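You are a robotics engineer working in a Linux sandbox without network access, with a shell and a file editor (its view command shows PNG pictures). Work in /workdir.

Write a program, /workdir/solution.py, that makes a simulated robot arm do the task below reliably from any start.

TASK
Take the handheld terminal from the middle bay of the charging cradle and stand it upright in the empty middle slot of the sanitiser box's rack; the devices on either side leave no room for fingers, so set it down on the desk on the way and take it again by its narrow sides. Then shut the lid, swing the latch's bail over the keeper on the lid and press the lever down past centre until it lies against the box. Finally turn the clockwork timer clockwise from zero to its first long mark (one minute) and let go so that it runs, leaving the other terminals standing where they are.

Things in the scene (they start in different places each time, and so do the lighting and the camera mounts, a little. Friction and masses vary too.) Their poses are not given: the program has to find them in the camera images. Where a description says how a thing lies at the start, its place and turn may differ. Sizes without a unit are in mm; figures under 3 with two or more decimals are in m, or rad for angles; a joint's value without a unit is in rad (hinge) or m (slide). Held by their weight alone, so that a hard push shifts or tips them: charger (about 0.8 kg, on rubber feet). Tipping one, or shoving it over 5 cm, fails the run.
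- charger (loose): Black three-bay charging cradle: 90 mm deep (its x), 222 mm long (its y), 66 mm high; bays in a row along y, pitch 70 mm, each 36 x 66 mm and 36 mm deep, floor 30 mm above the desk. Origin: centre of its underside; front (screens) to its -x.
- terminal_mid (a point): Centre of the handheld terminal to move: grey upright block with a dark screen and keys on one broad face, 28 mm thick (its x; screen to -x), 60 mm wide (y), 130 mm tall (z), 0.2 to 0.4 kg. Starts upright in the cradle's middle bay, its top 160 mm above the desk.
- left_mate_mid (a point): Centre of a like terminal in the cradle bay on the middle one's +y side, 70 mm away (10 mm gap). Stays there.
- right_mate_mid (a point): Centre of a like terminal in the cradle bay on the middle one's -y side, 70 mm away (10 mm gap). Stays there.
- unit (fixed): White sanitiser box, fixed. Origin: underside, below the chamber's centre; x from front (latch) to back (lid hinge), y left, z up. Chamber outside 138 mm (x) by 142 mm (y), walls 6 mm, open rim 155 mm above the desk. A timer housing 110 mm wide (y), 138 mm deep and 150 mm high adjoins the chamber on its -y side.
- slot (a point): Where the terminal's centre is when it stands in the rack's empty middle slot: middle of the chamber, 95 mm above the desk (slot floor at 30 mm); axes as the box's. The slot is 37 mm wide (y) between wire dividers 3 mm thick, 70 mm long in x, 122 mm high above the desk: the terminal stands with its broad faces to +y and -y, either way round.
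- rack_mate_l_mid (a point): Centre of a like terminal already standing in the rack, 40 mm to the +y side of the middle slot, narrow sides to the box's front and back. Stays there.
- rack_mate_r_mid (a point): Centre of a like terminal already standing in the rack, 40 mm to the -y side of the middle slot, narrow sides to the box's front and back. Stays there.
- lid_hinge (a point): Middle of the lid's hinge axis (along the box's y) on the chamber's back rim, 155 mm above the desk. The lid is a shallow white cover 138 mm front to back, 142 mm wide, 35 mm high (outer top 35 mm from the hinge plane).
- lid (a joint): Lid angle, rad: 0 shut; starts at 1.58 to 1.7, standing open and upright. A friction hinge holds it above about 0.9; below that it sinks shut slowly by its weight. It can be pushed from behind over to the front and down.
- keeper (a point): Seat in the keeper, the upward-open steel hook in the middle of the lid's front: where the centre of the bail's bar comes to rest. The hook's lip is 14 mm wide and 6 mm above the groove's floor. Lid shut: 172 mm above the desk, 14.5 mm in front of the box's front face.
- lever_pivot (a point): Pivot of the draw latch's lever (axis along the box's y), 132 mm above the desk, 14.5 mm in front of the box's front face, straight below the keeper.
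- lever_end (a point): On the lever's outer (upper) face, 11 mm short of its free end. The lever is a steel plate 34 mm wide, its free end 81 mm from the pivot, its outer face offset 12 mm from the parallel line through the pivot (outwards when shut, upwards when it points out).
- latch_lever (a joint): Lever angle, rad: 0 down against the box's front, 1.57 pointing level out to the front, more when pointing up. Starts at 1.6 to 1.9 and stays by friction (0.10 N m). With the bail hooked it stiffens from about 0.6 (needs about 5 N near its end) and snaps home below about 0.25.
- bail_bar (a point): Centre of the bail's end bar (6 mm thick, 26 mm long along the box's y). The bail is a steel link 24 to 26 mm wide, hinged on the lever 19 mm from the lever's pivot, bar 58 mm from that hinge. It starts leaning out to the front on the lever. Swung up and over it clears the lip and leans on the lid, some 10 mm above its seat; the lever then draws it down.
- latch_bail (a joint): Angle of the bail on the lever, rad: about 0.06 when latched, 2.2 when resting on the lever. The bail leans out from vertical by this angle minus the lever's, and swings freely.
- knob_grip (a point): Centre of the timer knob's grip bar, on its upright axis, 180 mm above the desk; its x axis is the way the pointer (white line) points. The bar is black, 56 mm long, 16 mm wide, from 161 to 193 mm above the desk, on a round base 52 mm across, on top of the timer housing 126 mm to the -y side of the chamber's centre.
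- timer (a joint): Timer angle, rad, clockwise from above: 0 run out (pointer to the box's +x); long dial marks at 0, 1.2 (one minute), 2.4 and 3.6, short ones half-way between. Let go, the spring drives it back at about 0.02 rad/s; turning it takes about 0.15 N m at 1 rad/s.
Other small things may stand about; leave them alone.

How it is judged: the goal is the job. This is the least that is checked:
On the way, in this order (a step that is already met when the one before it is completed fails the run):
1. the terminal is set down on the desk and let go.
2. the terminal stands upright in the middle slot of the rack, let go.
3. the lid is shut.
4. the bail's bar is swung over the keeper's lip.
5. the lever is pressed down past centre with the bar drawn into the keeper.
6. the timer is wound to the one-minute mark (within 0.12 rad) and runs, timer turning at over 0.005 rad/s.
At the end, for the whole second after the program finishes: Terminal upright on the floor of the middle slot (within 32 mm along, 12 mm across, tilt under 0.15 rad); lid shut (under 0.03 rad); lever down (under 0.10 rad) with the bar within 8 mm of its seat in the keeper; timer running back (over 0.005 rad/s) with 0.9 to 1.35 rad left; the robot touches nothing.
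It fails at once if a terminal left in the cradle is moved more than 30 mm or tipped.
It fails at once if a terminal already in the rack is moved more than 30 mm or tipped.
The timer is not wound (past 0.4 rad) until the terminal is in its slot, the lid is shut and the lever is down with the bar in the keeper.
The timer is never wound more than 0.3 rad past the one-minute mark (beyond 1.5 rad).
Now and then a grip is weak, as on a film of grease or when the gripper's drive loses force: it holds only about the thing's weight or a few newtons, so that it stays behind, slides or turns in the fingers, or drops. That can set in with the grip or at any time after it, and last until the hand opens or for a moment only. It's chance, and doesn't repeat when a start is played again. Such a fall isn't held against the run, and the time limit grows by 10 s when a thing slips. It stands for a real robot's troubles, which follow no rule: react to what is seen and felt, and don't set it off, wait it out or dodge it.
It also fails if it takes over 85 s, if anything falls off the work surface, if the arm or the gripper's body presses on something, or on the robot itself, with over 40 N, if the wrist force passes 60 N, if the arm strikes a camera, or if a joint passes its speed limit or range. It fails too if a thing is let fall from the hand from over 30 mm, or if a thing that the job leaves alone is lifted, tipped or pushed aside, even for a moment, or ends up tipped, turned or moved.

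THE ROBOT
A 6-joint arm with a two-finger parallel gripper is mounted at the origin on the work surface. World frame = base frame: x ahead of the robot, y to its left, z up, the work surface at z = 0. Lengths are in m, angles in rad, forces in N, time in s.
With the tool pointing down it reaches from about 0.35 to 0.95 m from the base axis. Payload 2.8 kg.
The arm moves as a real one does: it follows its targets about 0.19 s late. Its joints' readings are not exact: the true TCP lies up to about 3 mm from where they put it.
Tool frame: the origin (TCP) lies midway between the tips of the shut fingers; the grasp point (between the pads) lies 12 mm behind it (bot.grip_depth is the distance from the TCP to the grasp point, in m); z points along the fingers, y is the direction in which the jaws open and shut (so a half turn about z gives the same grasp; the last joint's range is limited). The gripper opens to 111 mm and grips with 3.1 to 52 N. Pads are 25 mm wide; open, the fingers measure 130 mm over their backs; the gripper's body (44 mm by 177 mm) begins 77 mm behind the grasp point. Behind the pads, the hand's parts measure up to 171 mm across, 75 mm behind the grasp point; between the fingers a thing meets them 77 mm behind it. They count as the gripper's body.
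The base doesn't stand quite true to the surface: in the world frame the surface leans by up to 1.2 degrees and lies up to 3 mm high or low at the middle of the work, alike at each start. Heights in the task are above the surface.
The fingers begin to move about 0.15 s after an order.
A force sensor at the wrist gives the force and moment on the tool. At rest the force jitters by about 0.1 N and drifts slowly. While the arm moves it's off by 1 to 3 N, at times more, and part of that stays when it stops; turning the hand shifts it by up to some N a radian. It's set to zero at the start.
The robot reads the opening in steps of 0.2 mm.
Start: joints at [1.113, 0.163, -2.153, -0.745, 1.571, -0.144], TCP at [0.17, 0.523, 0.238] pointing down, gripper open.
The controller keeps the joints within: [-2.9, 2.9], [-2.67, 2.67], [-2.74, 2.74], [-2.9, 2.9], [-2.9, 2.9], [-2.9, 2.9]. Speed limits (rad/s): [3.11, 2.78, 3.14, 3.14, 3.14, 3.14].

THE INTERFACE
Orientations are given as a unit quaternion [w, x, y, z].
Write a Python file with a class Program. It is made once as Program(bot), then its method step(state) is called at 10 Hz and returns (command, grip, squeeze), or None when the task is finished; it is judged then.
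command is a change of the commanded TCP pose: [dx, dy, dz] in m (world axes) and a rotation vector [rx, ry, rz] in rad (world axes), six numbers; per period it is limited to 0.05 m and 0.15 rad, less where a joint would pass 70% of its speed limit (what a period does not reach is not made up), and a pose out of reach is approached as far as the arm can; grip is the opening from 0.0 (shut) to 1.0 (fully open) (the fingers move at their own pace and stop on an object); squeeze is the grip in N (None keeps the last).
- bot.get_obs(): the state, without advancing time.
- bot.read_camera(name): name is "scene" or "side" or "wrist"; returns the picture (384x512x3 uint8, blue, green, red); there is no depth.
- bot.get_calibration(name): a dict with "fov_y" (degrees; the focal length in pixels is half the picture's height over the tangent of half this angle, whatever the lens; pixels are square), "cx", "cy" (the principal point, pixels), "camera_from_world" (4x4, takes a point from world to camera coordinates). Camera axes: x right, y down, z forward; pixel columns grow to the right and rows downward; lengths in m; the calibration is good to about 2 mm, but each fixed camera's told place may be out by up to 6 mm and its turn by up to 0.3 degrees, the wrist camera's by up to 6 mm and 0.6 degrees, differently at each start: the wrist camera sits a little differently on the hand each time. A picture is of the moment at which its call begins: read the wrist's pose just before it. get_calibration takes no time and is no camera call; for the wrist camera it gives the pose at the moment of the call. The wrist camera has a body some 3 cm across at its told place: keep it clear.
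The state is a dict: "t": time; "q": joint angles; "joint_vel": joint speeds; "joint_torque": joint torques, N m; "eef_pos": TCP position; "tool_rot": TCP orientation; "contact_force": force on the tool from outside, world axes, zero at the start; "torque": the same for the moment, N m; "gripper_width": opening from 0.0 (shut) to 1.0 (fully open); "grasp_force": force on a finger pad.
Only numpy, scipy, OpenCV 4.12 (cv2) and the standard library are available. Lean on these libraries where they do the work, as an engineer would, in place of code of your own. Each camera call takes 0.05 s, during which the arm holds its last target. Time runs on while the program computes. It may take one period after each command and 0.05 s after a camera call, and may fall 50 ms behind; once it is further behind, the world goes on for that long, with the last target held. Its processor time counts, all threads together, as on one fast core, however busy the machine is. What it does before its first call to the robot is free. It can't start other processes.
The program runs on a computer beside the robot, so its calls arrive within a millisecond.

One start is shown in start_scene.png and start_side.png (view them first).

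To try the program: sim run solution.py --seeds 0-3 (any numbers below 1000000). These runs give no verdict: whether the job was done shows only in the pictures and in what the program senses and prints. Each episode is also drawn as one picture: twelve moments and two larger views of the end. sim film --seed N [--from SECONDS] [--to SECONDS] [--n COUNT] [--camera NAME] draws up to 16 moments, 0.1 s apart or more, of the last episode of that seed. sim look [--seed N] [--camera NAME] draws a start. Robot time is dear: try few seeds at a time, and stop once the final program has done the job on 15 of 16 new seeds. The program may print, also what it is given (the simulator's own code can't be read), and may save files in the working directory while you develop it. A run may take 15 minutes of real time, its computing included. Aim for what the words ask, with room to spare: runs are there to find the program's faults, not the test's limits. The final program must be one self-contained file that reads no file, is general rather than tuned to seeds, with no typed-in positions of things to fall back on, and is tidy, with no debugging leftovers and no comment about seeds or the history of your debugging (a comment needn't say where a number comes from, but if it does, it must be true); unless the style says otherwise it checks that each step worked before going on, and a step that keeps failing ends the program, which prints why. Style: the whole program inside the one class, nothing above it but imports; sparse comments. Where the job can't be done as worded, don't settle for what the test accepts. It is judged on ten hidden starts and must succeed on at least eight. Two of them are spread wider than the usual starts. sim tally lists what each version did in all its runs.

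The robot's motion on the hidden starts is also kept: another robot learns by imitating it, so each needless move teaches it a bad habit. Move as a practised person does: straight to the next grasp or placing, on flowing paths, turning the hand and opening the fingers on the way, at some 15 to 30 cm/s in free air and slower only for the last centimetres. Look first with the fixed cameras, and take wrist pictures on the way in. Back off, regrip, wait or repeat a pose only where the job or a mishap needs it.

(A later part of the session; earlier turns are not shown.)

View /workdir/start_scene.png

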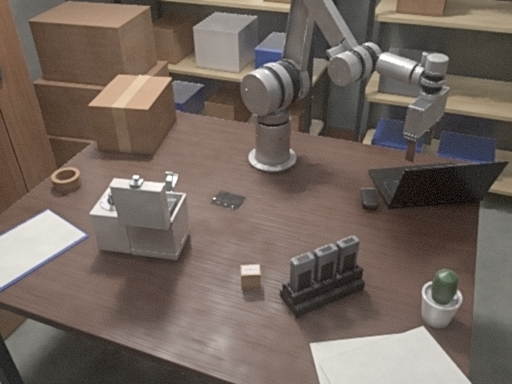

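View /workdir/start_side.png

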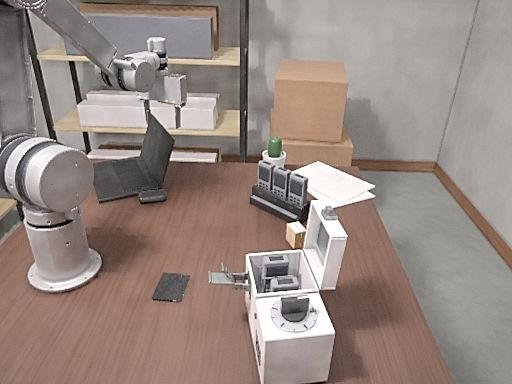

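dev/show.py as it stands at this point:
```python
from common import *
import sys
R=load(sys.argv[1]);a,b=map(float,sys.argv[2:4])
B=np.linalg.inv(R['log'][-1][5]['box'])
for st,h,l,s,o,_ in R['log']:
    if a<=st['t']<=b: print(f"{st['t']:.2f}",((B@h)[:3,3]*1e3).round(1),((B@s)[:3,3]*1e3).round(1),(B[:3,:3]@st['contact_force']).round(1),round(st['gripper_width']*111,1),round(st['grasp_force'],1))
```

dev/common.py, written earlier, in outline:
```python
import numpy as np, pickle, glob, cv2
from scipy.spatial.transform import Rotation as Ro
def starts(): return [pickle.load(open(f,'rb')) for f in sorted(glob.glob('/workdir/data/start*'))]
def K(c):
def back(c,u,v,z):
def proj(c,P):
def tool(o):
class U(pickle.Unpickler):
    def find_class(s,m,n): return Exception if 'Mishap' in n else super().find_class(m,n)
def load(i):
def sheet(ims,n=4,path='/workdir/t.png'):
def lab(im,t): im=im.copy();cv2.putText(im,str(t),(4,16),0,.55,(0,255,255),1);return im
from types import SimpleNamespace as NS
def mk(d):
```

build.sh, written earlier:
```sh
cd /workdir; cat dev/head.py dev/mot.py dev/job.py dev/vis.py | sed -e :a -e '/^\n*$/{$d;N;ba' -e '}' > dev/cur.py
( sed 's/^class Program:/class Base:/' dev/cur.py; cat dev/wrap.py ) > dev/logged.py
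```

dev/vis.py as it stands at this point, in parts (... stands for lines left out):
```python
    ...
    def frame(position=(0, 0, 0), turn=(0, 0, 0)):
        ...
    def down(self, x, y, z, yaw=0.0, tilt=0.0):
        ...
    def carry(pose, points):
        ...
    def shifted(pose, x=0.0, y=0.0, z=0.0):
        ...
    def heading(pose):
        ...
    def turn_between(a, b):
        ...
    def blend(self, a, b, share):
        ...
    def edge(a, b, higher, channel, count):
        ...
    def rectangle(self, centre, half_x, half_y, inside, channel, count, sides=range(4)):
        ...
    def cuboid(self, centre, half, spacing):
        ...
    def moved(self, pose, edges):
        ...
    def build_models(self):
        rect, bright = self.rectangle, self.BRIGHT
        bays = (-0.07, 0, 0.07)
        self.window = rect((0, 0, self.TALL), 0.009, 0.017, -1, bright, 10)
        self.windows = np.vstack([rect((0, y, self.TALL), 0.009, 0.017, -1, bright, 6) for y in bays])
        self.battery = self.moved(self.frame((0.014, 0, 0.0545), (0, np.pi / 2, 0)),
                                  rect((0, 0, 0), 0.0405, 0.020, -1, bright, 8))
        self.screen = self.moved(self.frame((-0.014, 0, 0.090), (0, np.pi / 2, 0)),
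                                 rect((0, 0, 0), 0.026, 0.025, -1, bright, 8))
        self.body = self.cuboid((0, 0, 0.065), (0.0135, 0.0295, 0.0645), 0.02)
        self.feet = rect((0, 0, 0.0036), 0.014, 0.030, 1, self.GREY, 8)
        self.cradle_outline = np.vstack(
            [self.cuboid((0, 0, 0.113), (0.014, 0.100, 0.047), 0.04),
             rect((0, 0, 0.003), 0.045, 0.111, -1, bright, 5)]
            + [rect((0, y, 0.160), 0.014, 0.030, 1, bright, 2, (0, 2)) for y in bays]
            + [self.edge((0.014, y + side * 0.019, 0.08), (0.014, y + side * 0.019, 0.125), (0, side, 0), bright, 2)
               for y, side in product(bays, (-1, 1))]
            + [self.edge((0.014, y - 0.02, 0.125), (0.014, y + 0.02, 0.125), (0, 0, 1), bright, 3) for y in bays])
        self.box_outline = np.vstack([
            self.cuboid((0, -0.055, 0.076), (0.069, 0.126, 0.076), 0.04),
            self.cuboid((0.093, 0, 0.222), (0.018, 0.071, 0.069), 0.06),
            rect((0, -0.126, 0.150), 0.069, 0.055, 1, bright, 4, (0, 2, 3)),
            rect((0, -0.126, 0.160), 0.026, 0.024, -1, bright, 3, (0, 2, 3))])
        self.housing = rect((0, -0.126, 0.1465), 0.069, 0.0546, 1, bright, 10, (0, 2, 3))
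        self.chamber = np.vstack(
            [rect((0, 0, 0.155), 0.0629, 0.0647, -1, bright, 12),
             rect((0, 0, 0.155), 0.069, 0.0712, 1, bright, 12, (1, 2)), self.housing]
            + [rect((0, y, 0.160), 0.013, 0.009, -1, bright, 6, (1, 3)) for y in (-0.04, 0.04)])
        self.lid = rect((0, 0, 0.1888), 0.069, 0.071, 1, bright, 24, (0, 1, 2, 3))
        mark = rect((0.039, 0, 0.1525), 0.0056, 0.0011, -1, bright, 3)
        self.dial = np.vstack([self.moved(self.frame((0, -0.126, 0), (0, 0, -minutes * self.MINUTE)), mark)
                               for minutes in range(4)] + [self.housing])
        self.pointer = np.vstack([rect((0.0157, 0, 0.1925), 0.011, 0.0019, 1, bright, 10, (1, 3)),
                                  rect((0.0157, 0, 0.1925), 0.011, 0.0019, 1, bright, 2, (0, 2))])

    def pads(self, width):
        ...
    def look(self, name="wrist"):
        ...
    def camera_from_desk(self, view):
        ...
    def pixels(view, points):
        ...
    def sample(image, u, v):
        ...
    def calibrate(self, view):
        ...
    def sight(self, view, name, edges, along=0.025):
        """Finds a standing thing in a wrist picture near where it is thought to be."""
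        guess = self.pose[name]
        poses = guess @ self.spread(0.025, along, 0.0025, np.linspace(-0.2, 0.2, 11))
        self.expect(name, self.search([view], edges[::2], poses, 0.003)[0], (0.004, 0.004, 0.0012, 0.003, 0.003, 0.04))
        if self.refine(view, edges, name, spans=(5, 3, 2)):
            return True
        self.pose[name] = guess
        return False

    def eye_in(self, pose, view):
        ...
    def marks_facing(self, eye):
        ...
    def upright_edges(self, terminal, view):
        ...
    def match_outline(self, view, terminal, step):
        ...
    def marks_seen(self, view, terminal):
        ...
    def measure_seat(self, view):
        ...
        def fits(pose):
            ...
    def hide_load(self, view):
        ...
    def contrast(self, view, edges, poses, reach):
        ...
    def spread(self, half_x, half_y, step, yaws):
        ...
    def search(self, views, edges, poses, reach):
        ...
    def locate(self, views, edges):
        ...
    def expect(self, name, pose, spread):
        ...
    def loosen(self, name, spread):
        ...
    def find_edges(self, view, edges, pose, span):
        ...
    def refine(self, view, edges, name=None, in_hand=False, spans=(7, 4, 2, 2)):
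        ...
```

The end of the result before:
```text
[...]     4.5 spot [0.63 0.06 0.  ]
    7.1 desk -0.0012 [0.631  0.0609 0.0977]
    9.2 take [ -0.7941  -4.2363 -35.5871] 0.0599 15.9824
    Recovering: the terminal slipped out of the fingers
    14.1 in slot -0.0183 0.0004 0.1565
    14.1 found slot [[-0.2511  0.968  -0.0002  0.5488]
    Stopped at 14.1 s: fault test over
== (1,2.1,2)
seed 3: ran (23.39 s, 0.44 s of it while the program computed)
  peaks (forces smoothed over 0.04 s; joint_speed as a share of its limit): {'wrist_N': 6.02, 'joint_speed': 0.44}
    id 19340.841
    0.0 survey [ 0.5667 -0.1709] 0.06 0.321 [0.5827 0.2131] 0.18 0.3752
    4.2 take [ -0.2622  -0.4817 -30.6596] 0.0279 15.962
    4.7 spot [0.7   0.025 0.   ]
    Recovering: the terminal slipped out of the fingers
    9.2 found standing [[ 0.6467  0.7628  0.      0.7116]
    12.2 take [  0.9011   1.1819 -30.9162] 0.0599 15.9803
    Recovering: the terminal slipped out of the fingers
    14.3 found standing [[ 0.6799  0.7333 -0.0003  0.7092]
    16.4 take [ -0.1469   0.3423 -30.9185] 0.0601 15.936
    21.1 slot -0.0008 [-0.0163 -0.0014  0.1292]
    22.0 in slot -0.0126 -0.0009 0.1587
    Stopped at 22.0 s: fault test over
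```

```bash
cd /workdir/dev; python3 show.py 19340 11.8 13.2; python3 -c "
from common import *
for i,a,b in (('19314',17,25),('19329',0,12)):
  for n in load(i)['note']:
    if a<n[0]<b and 'fit' in n[1][0]: print(round(n[0],1),*n[1])
L=load('19314')['log']
V=np.array([l[0]['joint_vel'] for l in L])/[3.11,2.78,3.14,3.14,3.14,3.14]
for l,v in zip(L,V):
  if np.abs(v).max()>.5: print(round(l[0]['t'],1),v.round(2),l[1][:3,3])
sheet([lab(p[2]['picture'],f'{p[0]:.1f}') for p in load('19314')['pic'] if 17<p[0]<23]+[lab(p[2]['picture'],f'{p[0]:.1f}') for p in load('19329')['pic'] if 2<p[0]<10])"
```

View /workdir/t.png

```text
11.84 [148.6 199.  100.2] [148.7 197.5  97.6] [-0.1  0.2 -1.2] 86.0 0.0
11.94 [148.6 199.   98.5] [148.7 197.5  97.6] [-0.   0.2 -0.5] 83.3 0.0
12.04 [149.  198.9  98.6] [148.7 197.5  97.6] [-0.1 -0.1 -0.5] 72.7 0.0
12.14 [149.1 198.9  98.8] [148.7 197.5  97.6] [-0.6 -1.4 -0.1] 60.6 0.3
12.24 [149.1 198.9  98.7] [148.7 197.5 102.6] [-0.  -0.2 -0.9] 59.9 16.0
12.34 [149.1 198.9  98.7] [148.7 197.5 112.6] [-0.2 -0.1 -0.8] 59.9 13.5
12.44 [149.  198.9  98.7] [148.7 197.5 127.6] [-0.1 -0.4 -1.4] 59.9 9.1
12.54 [147.2 199.1 100.8] [148.7 197.5 142.6] [ 0.7 -0.  -1.9] 59.9 9.1
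12.64 [145.5 199.3 111.4] [148.7 197.5 152.6] [ 1.  -1.  -1.3] 59.9 9.1
12.79 [147.6 199.1 136.6] [147.6 199.1 136.6] [ 0.4 -0.1  0.8] 46.4 0.0
12.89 [149.1 199.  147.5] [147.6 199.1 136.6] [ 0.9 -0.5 -0.3] 21.7 0.0
12.99 [149.3 199.  148.5] [147.6 199.1 136.6] [ 0.5 -0.1  0.9] 12.4 0.0
13.09 [149.7 198.9 144.9] [147.6 199.1 136.6] [-0.3 -0.   0.1] 23.0 0.0
13.19 [150.  198.7 141.3] [147.6 199.1 136.6] [-0.  -0.3 -0.9] 35.2 0.0
19.8   fit terminal 40 40 0.65 [712.0511  80.0282  -0.0467] -0.6655 [-0.3 -0.3 -4.6] [ 0.3  2.4 -1.4]
20.4   fit terminal 40 40 0.975 [717.3158  76.3475  -0.3486] -0.5565 [-0.3 -0.2 -4.8] [ 0.3  2.7 -2. ]
21.2   fit terminal 40 40 0.5 [717.4396  76.5024  -0.3287] -0.6821 [-0.3 -0.2 -4.8] [ 0.3  2.7 -1.5]
21.8   fit terminal 40 40 1.0 [714.849   78.0884  -0.2969] -0.5812 [-0.3 -0.1 -5. ] [ 0.3  2.7 -1.9]
22.5   fit terminal 40 40 0.975 [715.3529  77.861   -0.4731] -0.6137 [-0.3 -0.1 -5. ] [ 0.3  2.5 -1.3]
24.4   fit terminal 80 80 0.7875 [-0.4597  0.1234 98.0621] -0.0 [-0.3 -0.  -5. ] [ 0.4  2.5 -1. ]
1.5   fit None 40 40 0.475   [ 0.  -2.   3.8] [ 1.1 -1.  -0.7]
2.3   fit None 40 40 0.95   [-1.6 -3.8 -1.9] [ 1.4 -1.7 -0.5]
2.3   fit terminal 72 72 0.6389 [580.8035 302.9309  29.6537] -0.1519 [-1.6 -3.8 -2.1] [ 1.1 -1.7 -0.6]
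2.6   fit terminal 40 40 0.95 [579.8842 303.6273  29.4802] -0.1516 [-1.5 -3.7 -2.2] [ 1.5 -2.5 -1. ]
4.5   fit terminal 48 48 0.6875 [ 0.0577  0.0507 98.0565] 1.5708 [-1.7 -3.7 -2.2] [ 1.5 -1.6 -1.4]
6.0   fit terminal 48 48 0.9167 [-1.7009  0.0989 98.9721] 1.5708 [-1.8 -3.7 -2.2] [ 2.1 -1.  -1.6]
7.4   fit terminal 40 40 1.0 [632.1358  61.9252  -0.3366] -0.9655 [-1.7 -3.6 -2.4] [ 2.3 -1.5 -1.4]
8.6   fit terminal 80 80 0.85 [631.9884  61.7011  -0.4679] -0.968 [-1.5 -3.5 -2.5] [ 1.8 -2.9 -2.4]
9.6   fit terminal 80 80 0.95 [ 1.319   0.0294 95.0034] -0.0 [-1.6 -3.6 -2.5] [ 1.5 -2.4 -2.2]
10.9   fit terminal 80 80 0.8375 [ 3.0075  0.0279 99.6921] -0.0 [-1.6 -3.6 -2.6] [ 1.3 -2.2 -2.2]
10.9   fit box 126 61 0.7705 [ 565.9526 -146.539    -0.2252] -0.2005 [-1.6 -3.5 -2.7] [ 1.4 -2.2 -2. ]
11.4   fit terminal 80 80 0.8875 [ 0.8203  0.0777 99.5608] -0.0 [-1.6 -3.5 -2.7] [ 1.7 -2.7 -2.2]
11.4   fit box 126 59 0.8475 [ 566.5903 -145.0508   -0.4529] -0.1977 [-1.5 -3.5 -2.8] [ 1.6 -2.9 -2.2]
19.5 [-0.1  -0.26  0.09  0.59  0.25 -0.  ] [0.6832 0.1035 0.1515]
19.6 [-0.11 -0.21  0.19  0.66  0.27 -0.03] [0.6905 0.0994 0.1543]
19.7 [-0.11 -0.13  0.24  0.64  0.25 -0.05] [0.6985 0.0944 0.1563]
```

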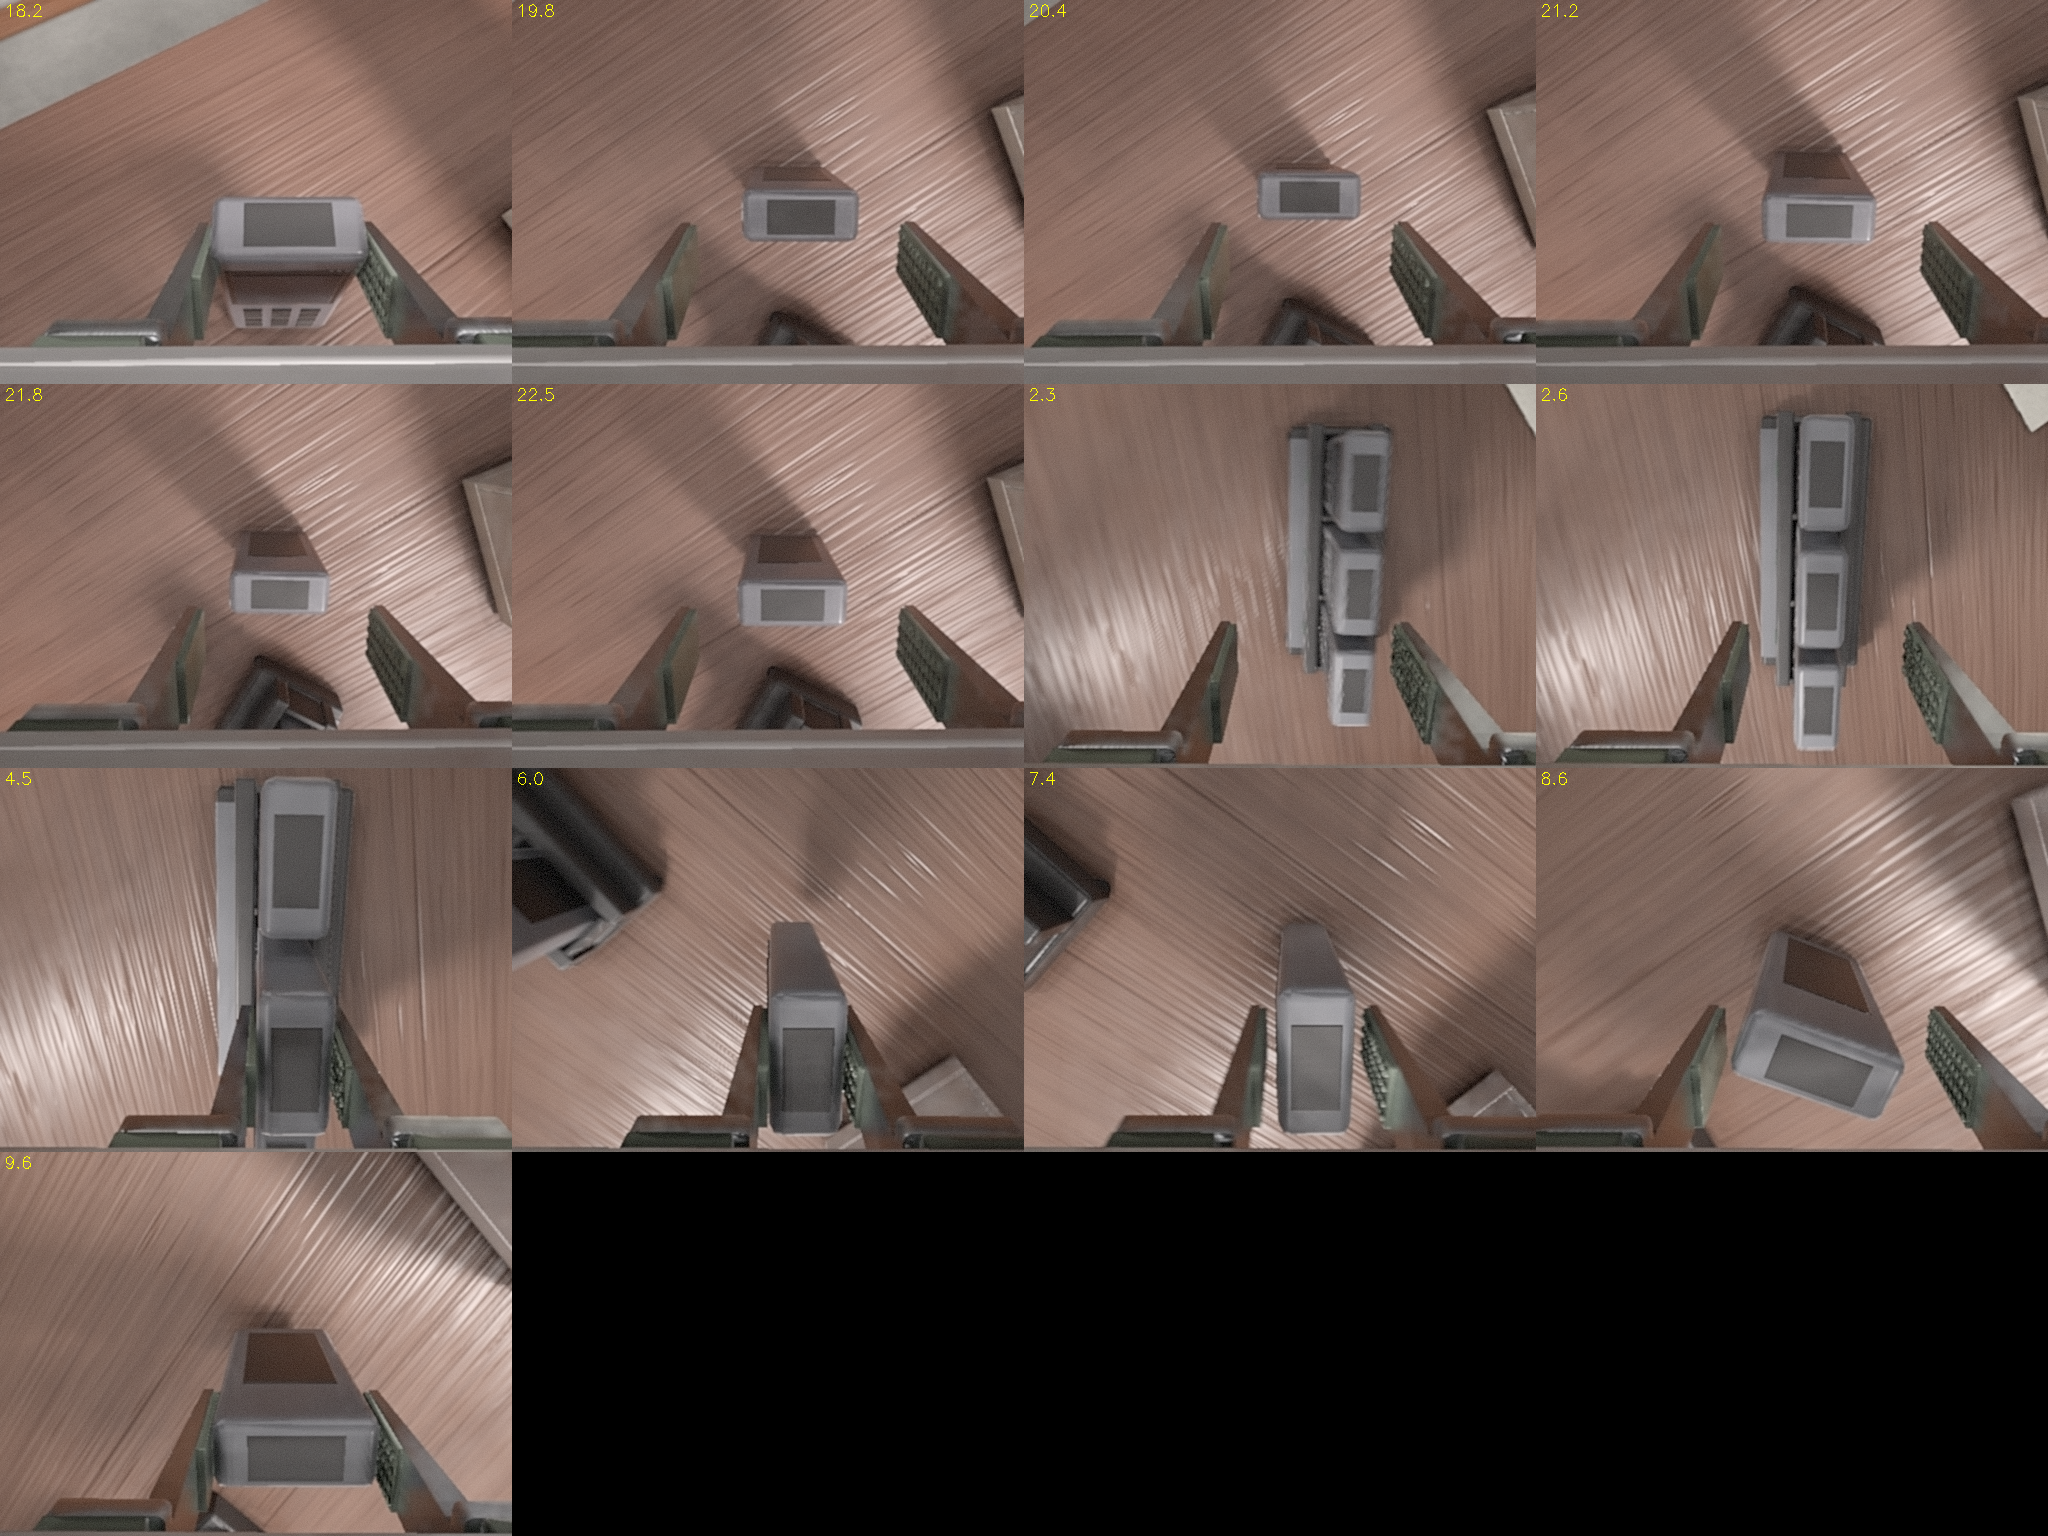

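```bash
cd /workdir/dev; python3 show.py 19329 6.7 9.7; python3 -c "
from common import *
for l in load('19329')['log']:
  if 6.9<l[0]['t']<9.5: print(round(l[0]['t'],1),l[0]['q'],Ro.from_matrix(l[3][:3,:3]@l[1][:3,:3].T).as_rotvec(),l[0]['joint_torque'][:5].round(1))" | awk 'NR%3==1'
```

```text
6.79 [ 21.9 214.4 103.6] [ 22.  213.9  96.9] [ 0.4 -0.3 -3.3] 28.1 15.9
6.89 [ 22.  214.3 100.5] [ 22.  213.9  95.4] [ 0.4  0.1 -2.1] 28.1 15.9
6.99 [ 22.3 214.4  99.1] [ 22.  213.9  93.9] [ 0.5  0.1 -2.3] 28.1 15.9
7.09 [ 22.7 214.6  98.2] [ 22.  213.9  98.2] [-0.9  1.3  4.7] 28.1 15.9
7.19 [ 23.4 215.   97.9] [ 22.  213.9  98.2] [-2.1  3.1 12.1] 28.1 16.0
7.29 [ 23.4 215.   97.7] [ 22.  213.9  98.2] [0.2 0.2 1.6] 30.7 0.0
7.39 [ 23.4 215.   97.7] [ 22.1 214.   98.2] [-0.   0.2  0.6] 41.3 0.0
7.54 [ 22.1 214.8  96.4] [ 22.2 214.1  98.2] [-0.4 -0.4  0.1] 59.7 0.0
7.64 [ 21.8 214.7  96.5] [ 22.3 214.2  98.2] [-0.   0.   0.4] 71.9 0.0
7.74 [ 22.  214.6  97.2] [ 22.4 214.4  98.2] [0.5 0.  0.9] 83.1 0.0
7.84 [ 21.9 214.3  97.1] [ 22.5 214.6  98.2] [-0.3  0.6  1.4] 85.6 0.0
7.94 [ 21.7 214.   96.9] [ 22.7 214.7  98.2] [-1.8  0.7 -0. ] 86.0 0.0
8.04 [ 21.4 213.7  96.5] [ 22.8 214.9  98.2] [-0.2 -0.9 -0.9] 86.0 0.0
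8.14 [ 21.  213.3  96.1] [ 22.9 215.1  98.1] [ 1.1  0.7 -1.1] 86.0 0.0
8.24 [ 20.5 213.   95.6] [ 23.  215.2  98.1] [-0.4 -0.8  0.3] 86.0 0.0
8.34 [ 20.  212.7  95.1] [ 23.2 215.4  98.1] [-0.  -0.6  0.2] 86.0 0.0
8.44 [ 19.5 212.4  94.6] [ 23.3 215.6  98.1] [-0.8 -0.7 -0.3] 86.0 0.0
8.54 [ 18.9 212.2  94. ] [ 23.4 215.7  98.1] [-0.2 -1.4 -0.9] 86.0 0.0
8.64 [ 19.3 212.1  94. ] [ 23.5 215.9  98.1] [0.3 0.1 1.3] 86.0 0.0
8.79 [ 19.6 212.1  94. ] [ 23.5 215.9  98.1] [ 0.  -0.7  1. ] 86.0 0.0
8.89 [ 19.6 212.1  93.9] [ 23.5 215.9  98.1] [-0.1 -0.4  0.9] 83.3 0.0
8.99 [ 19.8 212.1  94. ] [ 23.5 215.9  98.1] [ 0.2 -0.5  0.2] 72.7 0.0
9.09 [ 20.1 212.2  94.1] [ 23.5 215.9  98.1] [-0.6  0.   0. ] 60.6 0.0
9.19 [ 20.8 212.1  94.4] [ 23.5 215.9 103.1] [ 0.3 -0.6 -2. ] 59.9 16.0
9.29 [ 22.3 212.7  96.2] [ 23.5 215.9 113.1] [ 0.2  0.2 -2.8] 59.9 16.0
9.39 [ 22.5 214.1  99.1] [ 23.5 215.9 128.1] [-0.1  0.6 -3.7] 59.9 16.0
9.49 [ 22.5 215.2 105.7] [ 23.5 215.9 143.1] [ 0.5  0.7 -4.2] 59.9 16.0
9.59 [ 22.9 215.9 117.5] [ 23.1 214.3 161.3] [-0.7  0.2 -2.5] 59.9 16.0
7.0 [-0.033   0.6165 -2.0475 -1.1189  1.5804 -0.6374] [-0.0005  0.0014 -0.    ] [-14.9 -12.7   2.1  -9.2   0.9]
7.3 [-0.033   0.6228 -2.0476 -1.1302  1.5824 -0.6374] [-0.0023  0.0064 -0.    ] [-15.2 -32.8   1.5  -3.3   0.1]
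7.6 [-0.033   0.6219 -2.0476 -1.1225  1.5824 -0.6103] [-0.0024  0.0021 -0.2346] [-14.3 -59.1   2.1  -0.4  -1. ]
7.9 [-0.033   0.6204 -2.0476 -1.1201  1.5794 -0.3376] [-0.0016  0.0032 -0.3544] [ -8.6 -55.4   7.3  -0.2  -0.9]
8.2 [-0.0331  0.6205 -2.0476 -1.1145  1.5761  0.0492] [-0.0018 -0.0003 -0.36  ] [ -2.7 -54.7  15.7  -0.2  -0.9]
8.5 [-0.033   0.6204 -2.0477 -1.1067  1.5737  0.4428] [-0.0022 -0.0048 -0.3588] [  1.7 -55.4  24.9  -0.2  -0.9]
8.9 [-0.033   0.6204 -2.0425 -1.0979  1.5728  0.8265] [-0.0012 -0.0076 -0.106 ] [  4.2 -56.7  22.8  -0.2  -0.9]
9.2 [-0.033   0.6205 -2.0385 -1.0934  1.5719  0.9317] [ 0.     -0.0083 -0.0008] [ 15.8 -64.9  24.3  -1.   -0.9]
9.5 [-0.0284  0.5978 -2.0311 -1.0672  1.5714  0.9384] [ 0.0006 -0.0044  0.0013] [ 14.5 -87.9  25.8  -0.1  -1.1]
```

```bash
cd /workdir/dev; python3 show.py 19329 9.6 11.5 | cut -d']' -f1,3-; python3 -c "
from common import *
sheet([lab(cv2.resize(p[2]['picture'][150:360,180:400],None,fx=3,fy=3,interpolation=cv2.INTER_CUBIC),f'{p[0]:.1f}') for p in load('19329')['pic'] if 9<p[0]<12],3)"
```

View /workdir/t.png

```text
9.74 [ 24.4 216.1 139.4] [-1.1  0.6 -2.6] 59.9 16.0
9.84 [ 23.2 216.  151. ] [-0.5 -0.9 -2.4] 59.9 16.0
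9.94 [ 21.6 215.7 167. ] [-0.5 -0.1 -1.5] 59.9 16.0
10.04 [ 20.2 214.6 188.6] [-0.5  1.  -2.2] 59.9 16.0
10.14 [ 19.4 210.9 213.2] [ 1.2  1.5 -2. ] 59.9 16.0
10.24 [ 18.4 205.9 238. ] [ 2.1  1.  -2.9] 59.9 16.0
10.34 [ 16.5 197.9 259.9] [ 0.3  0.2 -2.5] 59.9 16.0
10.44 [ 14.  184.5 276.7] [-1.9  2.8 -1.4] 59.9 16.0
10.54 [ 12.  165.1 289.4] [ 3.1  1.  -2.8] 59.9 16.0
10.64 [  5.4 141.7 293.6] [-1.   0.7 -0.6] 59.9 16.0
10.74 [ -1.8 117.1 296. ] [ 0.4 -0.3 -3.7] 59.9 16.0
10.84 [ -8.2  93.7 298. ] [-1.  -0.2 -4.1] 59.9 16.0
10.94 [-12.7  72.6 298.8] [ 0.9 -0.1 -4.1] 59.9 16.0
11.09 [-14.8  48.  297.8] [-0.3 -1.4 -2.2] 59.9 16.0
11.19 [-16.1  35.9 295.5] [-0.4  0.5 -2.5] 59.9 16.0
11.29 [-17.2  24.9 292.8] [ 0.8  0.5 -2.3] 59.9 16.0
11.39 [-18.7  16.9 286.5] [-0.9 -0.5 -1.7] 59.9 16.0
```

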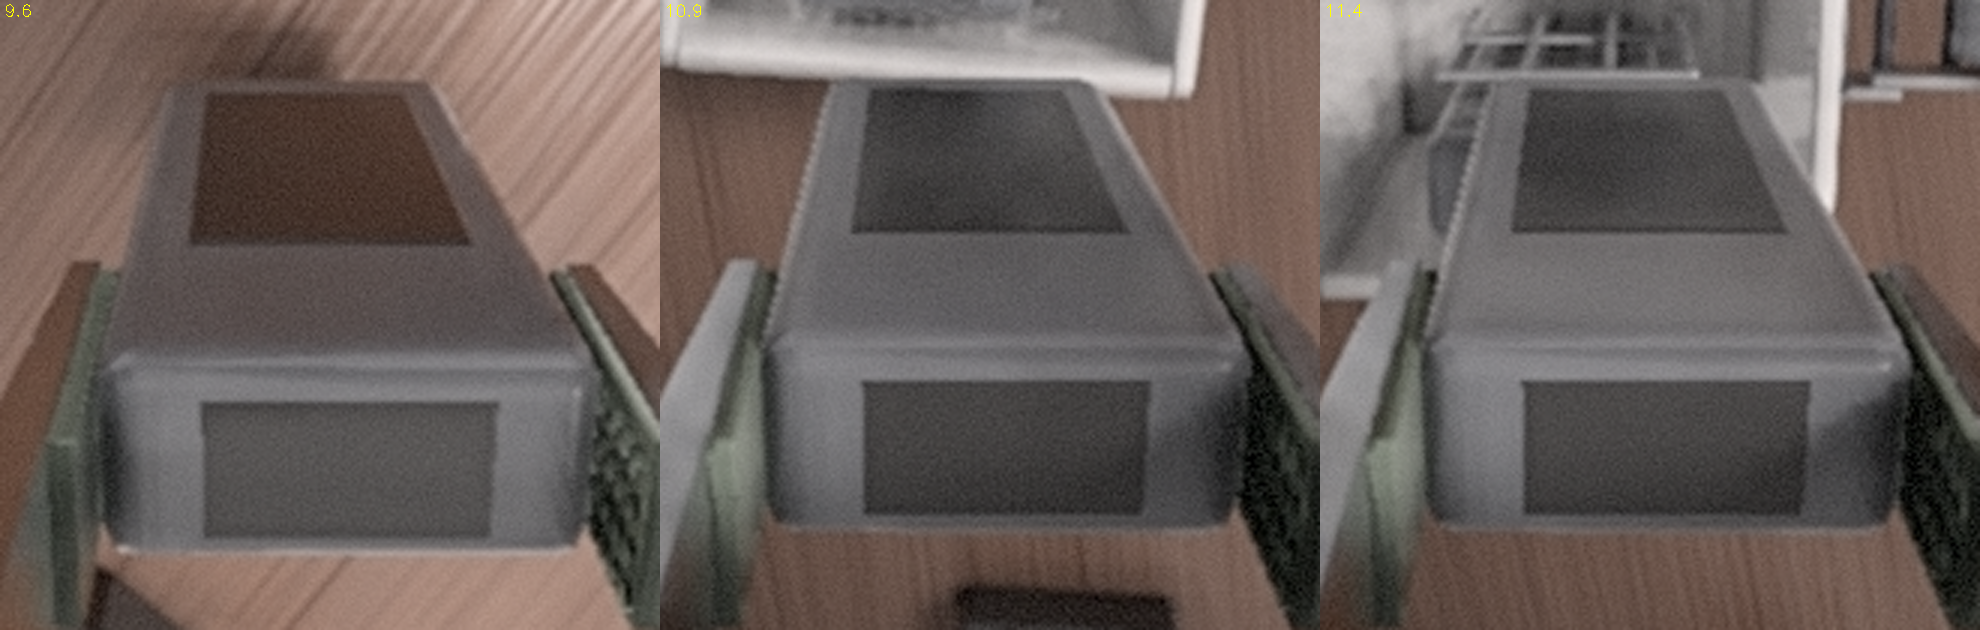

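```bash
cd /workdir/dev; python3 -c "
from common import *
p=prog();R=load('418.944');o=[]
P=R['pic']
for k,q in enumerate(P):
  if round(q[0],1) in (11.1,11.6,18.0):
    v=mk(q[2]);p.pose=P[k+1][3];E=p.chamber if q[0]<15 else p.lid
    im=cv2.resize(v.picture,None,fx=2,fy=2,interpolation=cv2.INTER_CUBIC)
    f,n,seen,good=p.find_edges(v,E,p.pose['box'],4);u=p.pixels(v,p.carry(p.camera_from_desk(v)@p.pose['box'],E[:,:3]))
    for a,b,s,g in zip(u,f,seen,good):
      if s: cv2.circle(im,tuple(np.int32(a*2+.5)),2,(0,255,0) if g else (255,0,0),-1);cv2.line(im,tuple(np.int32(a*2+.5)),tuple(np.int32(a*2+(b-a)*16)),(0,0,255))
    o.append(im)
sheet(o,2)"
```

View /workdir/t.png

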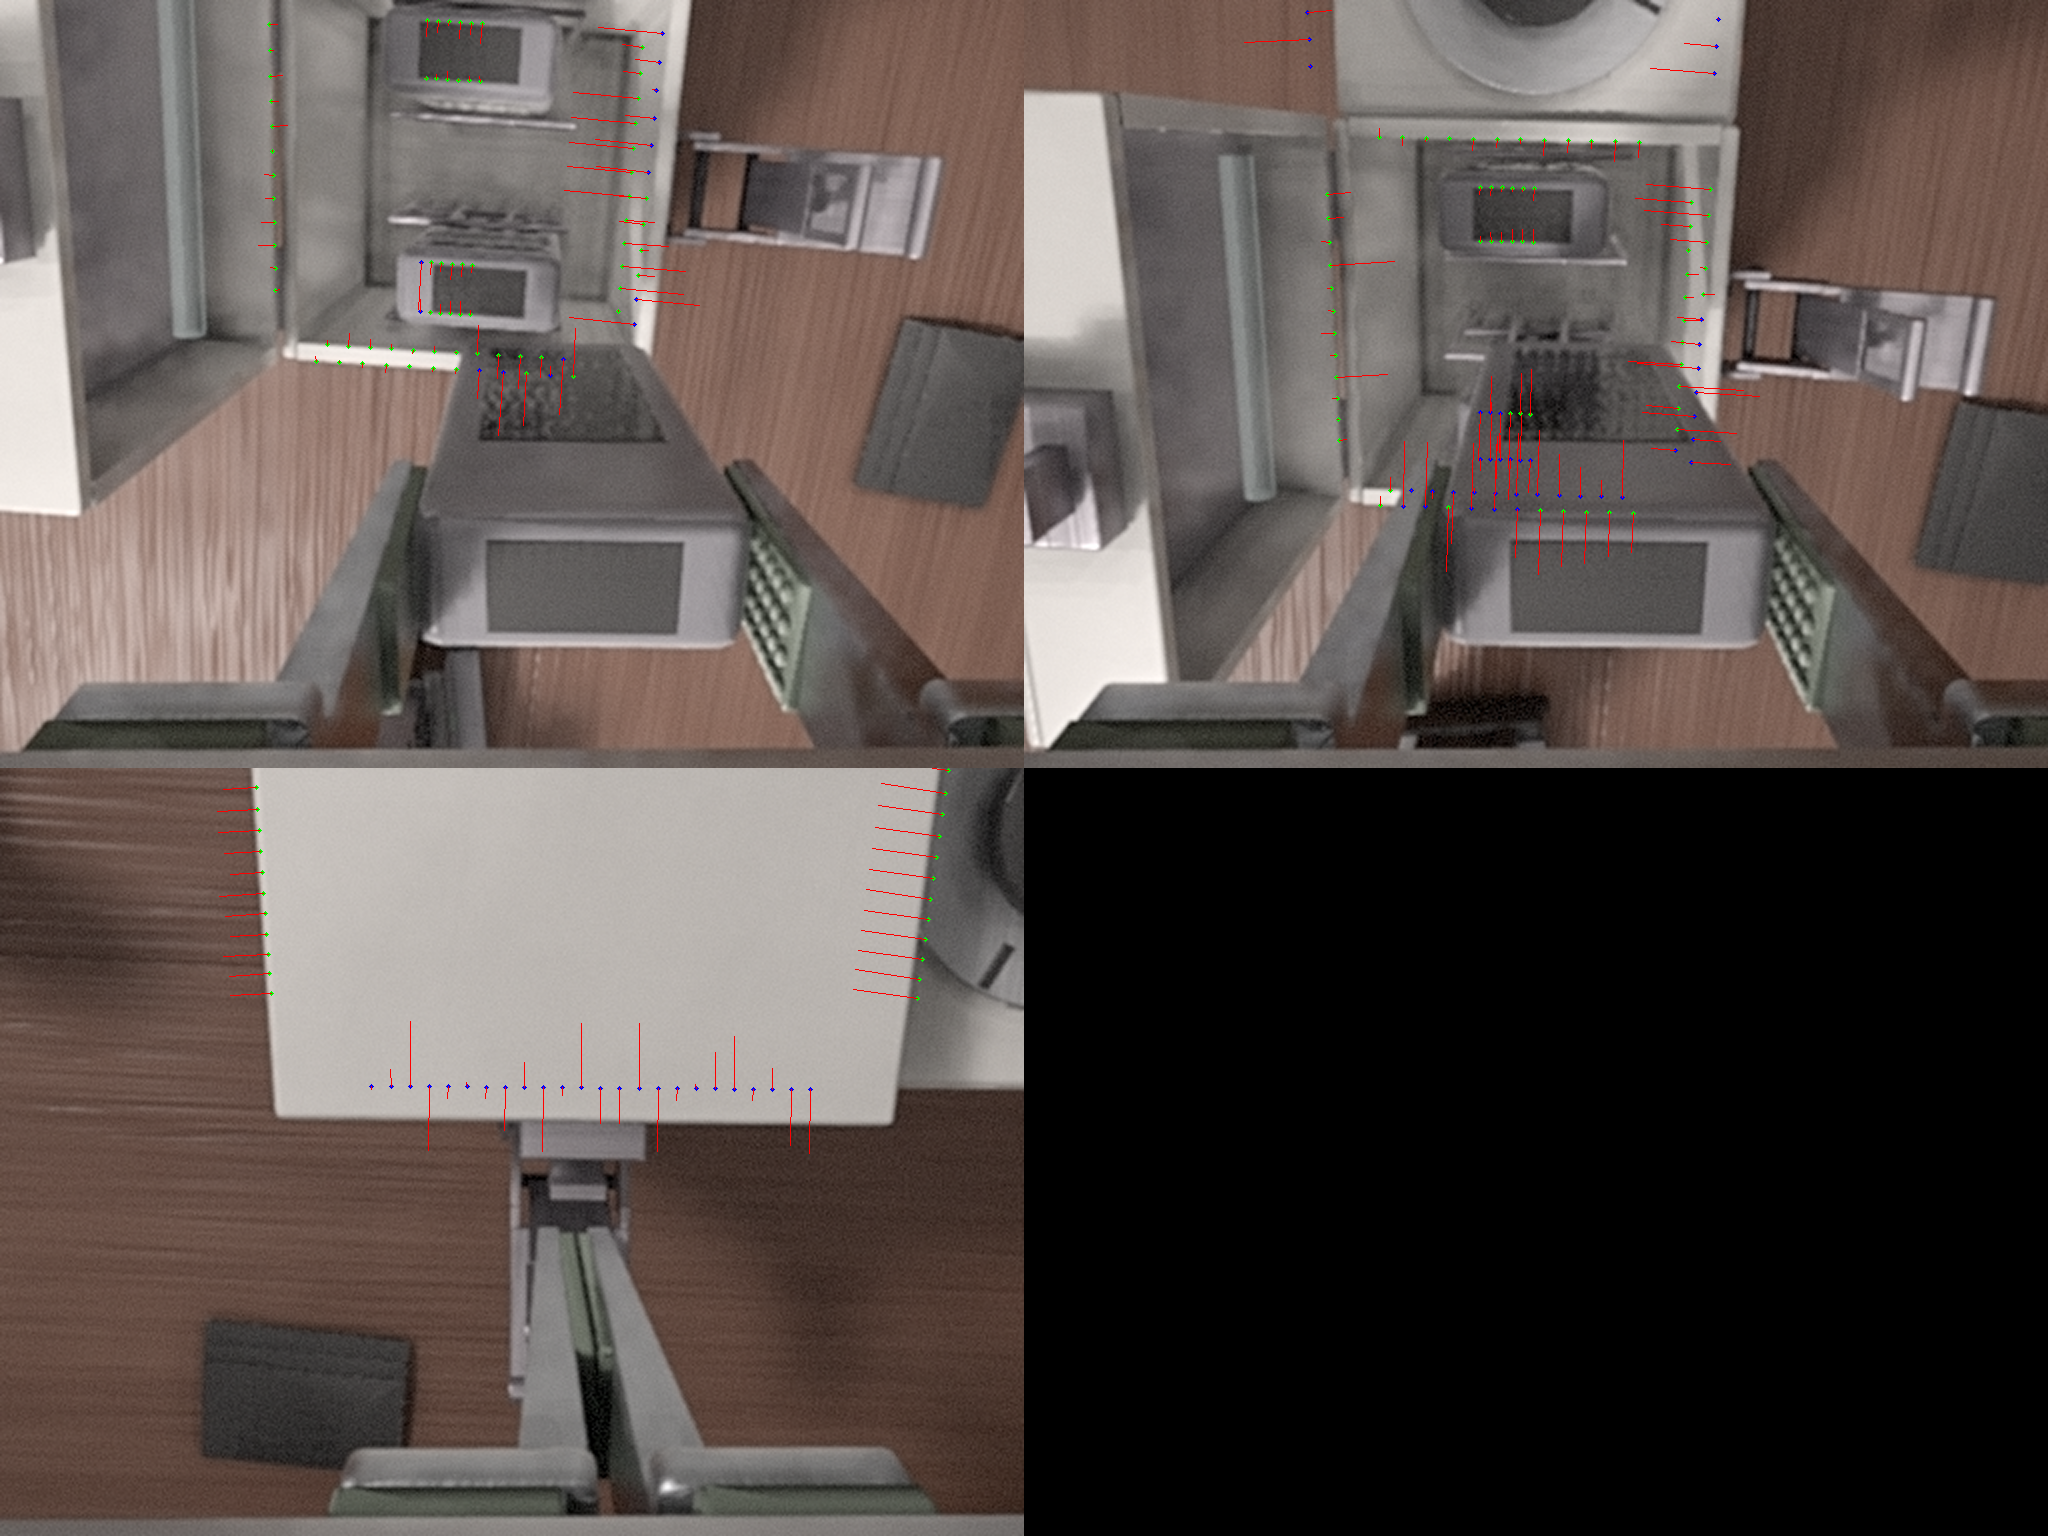

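```bash
cd /workdir; python3 - <<'E'
s=open('dev/vis.py').read()
a=s.index('        self.housing = '); b=s.index('        self.lid = ')
s=s[:a]+'''        housing = rect((0, -0.126, 0.1465), 0.069, 0.0546, 1, bright, 10, (0, 2, 3))
        self.chamber = np.vstack(
            [rect((0, 0, 0.155), 0.0629, 0.0647, -1, bright, 12, (1, 3))]
            + [rect((0, 0, 0.155), 0.069, 0.0712, 1, channel, 12, (1, 2)) for channel in (bright, grey)]
            + [rect((0, -0.092, 0.1465), 0.069, 0.025, 1, channel, 8, (0, 2)) for channel in (bright, grey)]
            + [rect((0, y, 0.160), 0.013, 0.009, -1, bright, 6, (1, 3)) for y in (-0.04, 0.04)])
'''+s[b:]
s=s.replace("+ [self.housing])","+ [housing])").replace("rect, bright = self.rectangle, self.BRIGHT","rect, bright, grey = self.rectangle, self.BRIGHT, self.GREY").replace("0.030, 1, self.GREY, 8)","0.030, 1, grey, 8)")
s=s.replace("(0.004, 0.004, 0.0012, 0.003, 0.003, 0.04))","(0.006, 0.006, 0.0012, 0.003, 0.003, 0.15))")
open('dev/vis.py','w').write(s)
E
sh dev/build.sh; cd dev; cat > tb.py <<'E'
from common import *
import os
p=prog();sh=[];p.note=lambda *a:sh.append(round(float(a[4]),2))
for f in sorted(glob.glob('../data/run_*'),key=os.path.getmtime):
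    R=load(f[-13:-4]);P=R['pic']
    if not R['log'] or 'camera' not in R['log'][-1][5]: continue
    final=R['log'][-1][5]['box'];out=[]
    for k,q in enumerate(P):
        v=q[2]
        if q[1]!='wrist' or abs(v['width']-.06)>.001: continue
        l=(np.linalg.inv(final)@v['hand'])[:3,3]
        if abs(l[1])>.1 or l[2]<.25: continue
        p.pose=dict(P[min(k+1,len(P)-1)][3]);p.pose['terminal']=q[3]['terminal'];v=mk(v);p.hide_load(v);p.pose['box']=final@p.frame((.008,-.007,0),(0,0,.06));p.covariance=np.eye(18)*1e-6
        poses=p.pose['box']@p.spread(.025,.025,.0025,np.linspace(-.2,.2,11));sc=p.contrast(v,p.chamber[::2],poses,.003)
        ok=p.sight(v,'box',p.chamber);d=np.linalg.inv(final)@p.pose['box'];far=np.linalg.norm(poses[:,:2,3]-p.pose['box'][:2,3],axis=1)>.005
        out.append(f"{(d[:3,3]*1e3).round(1)} {p.heading(d):.3f} sh {sh[-1]} {sc.max():.2f}/{sc[far].max():.2f}")
    if out: print(f[-13:-4],' | '.join(out))
E
python3 tb.py
```

```text
17736.383 [-0. -0. -0.] 0.002 sh 0.84 0.38/0.29 | [ 0.  -0.2  0.3] -0.000 sh 0.95 0.46/0.36
18365.647 [ 0.1 -1.   0.1] 0.002 sh 0.93 0.32/0.22 | [-0.3 -0.6  0. ] 0.000 sh 0.9 0.40/0.32
18418.985 [-0.7 -0.8  0.2] 0.001 sh 0.95 0.37/0.24 | [-0.7 -0.5  0.2] 0.001 sh 0.81 0.40/0.33
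18418.944 [-8.2  0.1  0. ] -0.005 sh 0.9 0.39/0.24 | [-8.3  0.5 -0.1] -0.004 sh 0.94 0.43/0.33
18419.064 [-0.1 -1.3  0. ] 0.003 sh 0.93 0.31/0.22 | [-0.6 -1.1  0.1] 0.003 sh 0.94 0.39/0.32
18418.945 [ 0.5 -1.6  0.2] 0.001 sh 0.8 0.42/0.29 | [ 0.8 -0.3  0.3] -0.003 sh 0.87 0.42/0.35
18559.236 [ 0.6 -0.9 -0. ] 0.002 sh 0.95 0.31/0.20 | [-0.4 -0.4  0. ] 0.005 sh 0.83 0.40/0.32
19013.197 [-0.1 -0.2 -0. ] -0.003 sh 0.74 0.36/0.20 | [0.3 0.3 0.1] -0.001 sh 0.93 0.43/0.34
19314.252 [ 0.2  0.  -0.1] 0.002 sh 0.95 0.31/0.20 | [-0.4  0.3 -0. ] 0.002 sh 0.99 0.40/0.33
19329.875 [-0.4 -1.5 -0. ] -0.001 sh 0.64 0.34/0.21 | [ 0.2  1.6 -0.4] 0.007 sh 0.89 0.43/0.33
19340.841 [-0.1  0.   0.1] -0.003 sh 0.89 0.36/0.23 | [-0.3  0.1  0. ] 0.003 sh 1.0 0.42/0.36
```

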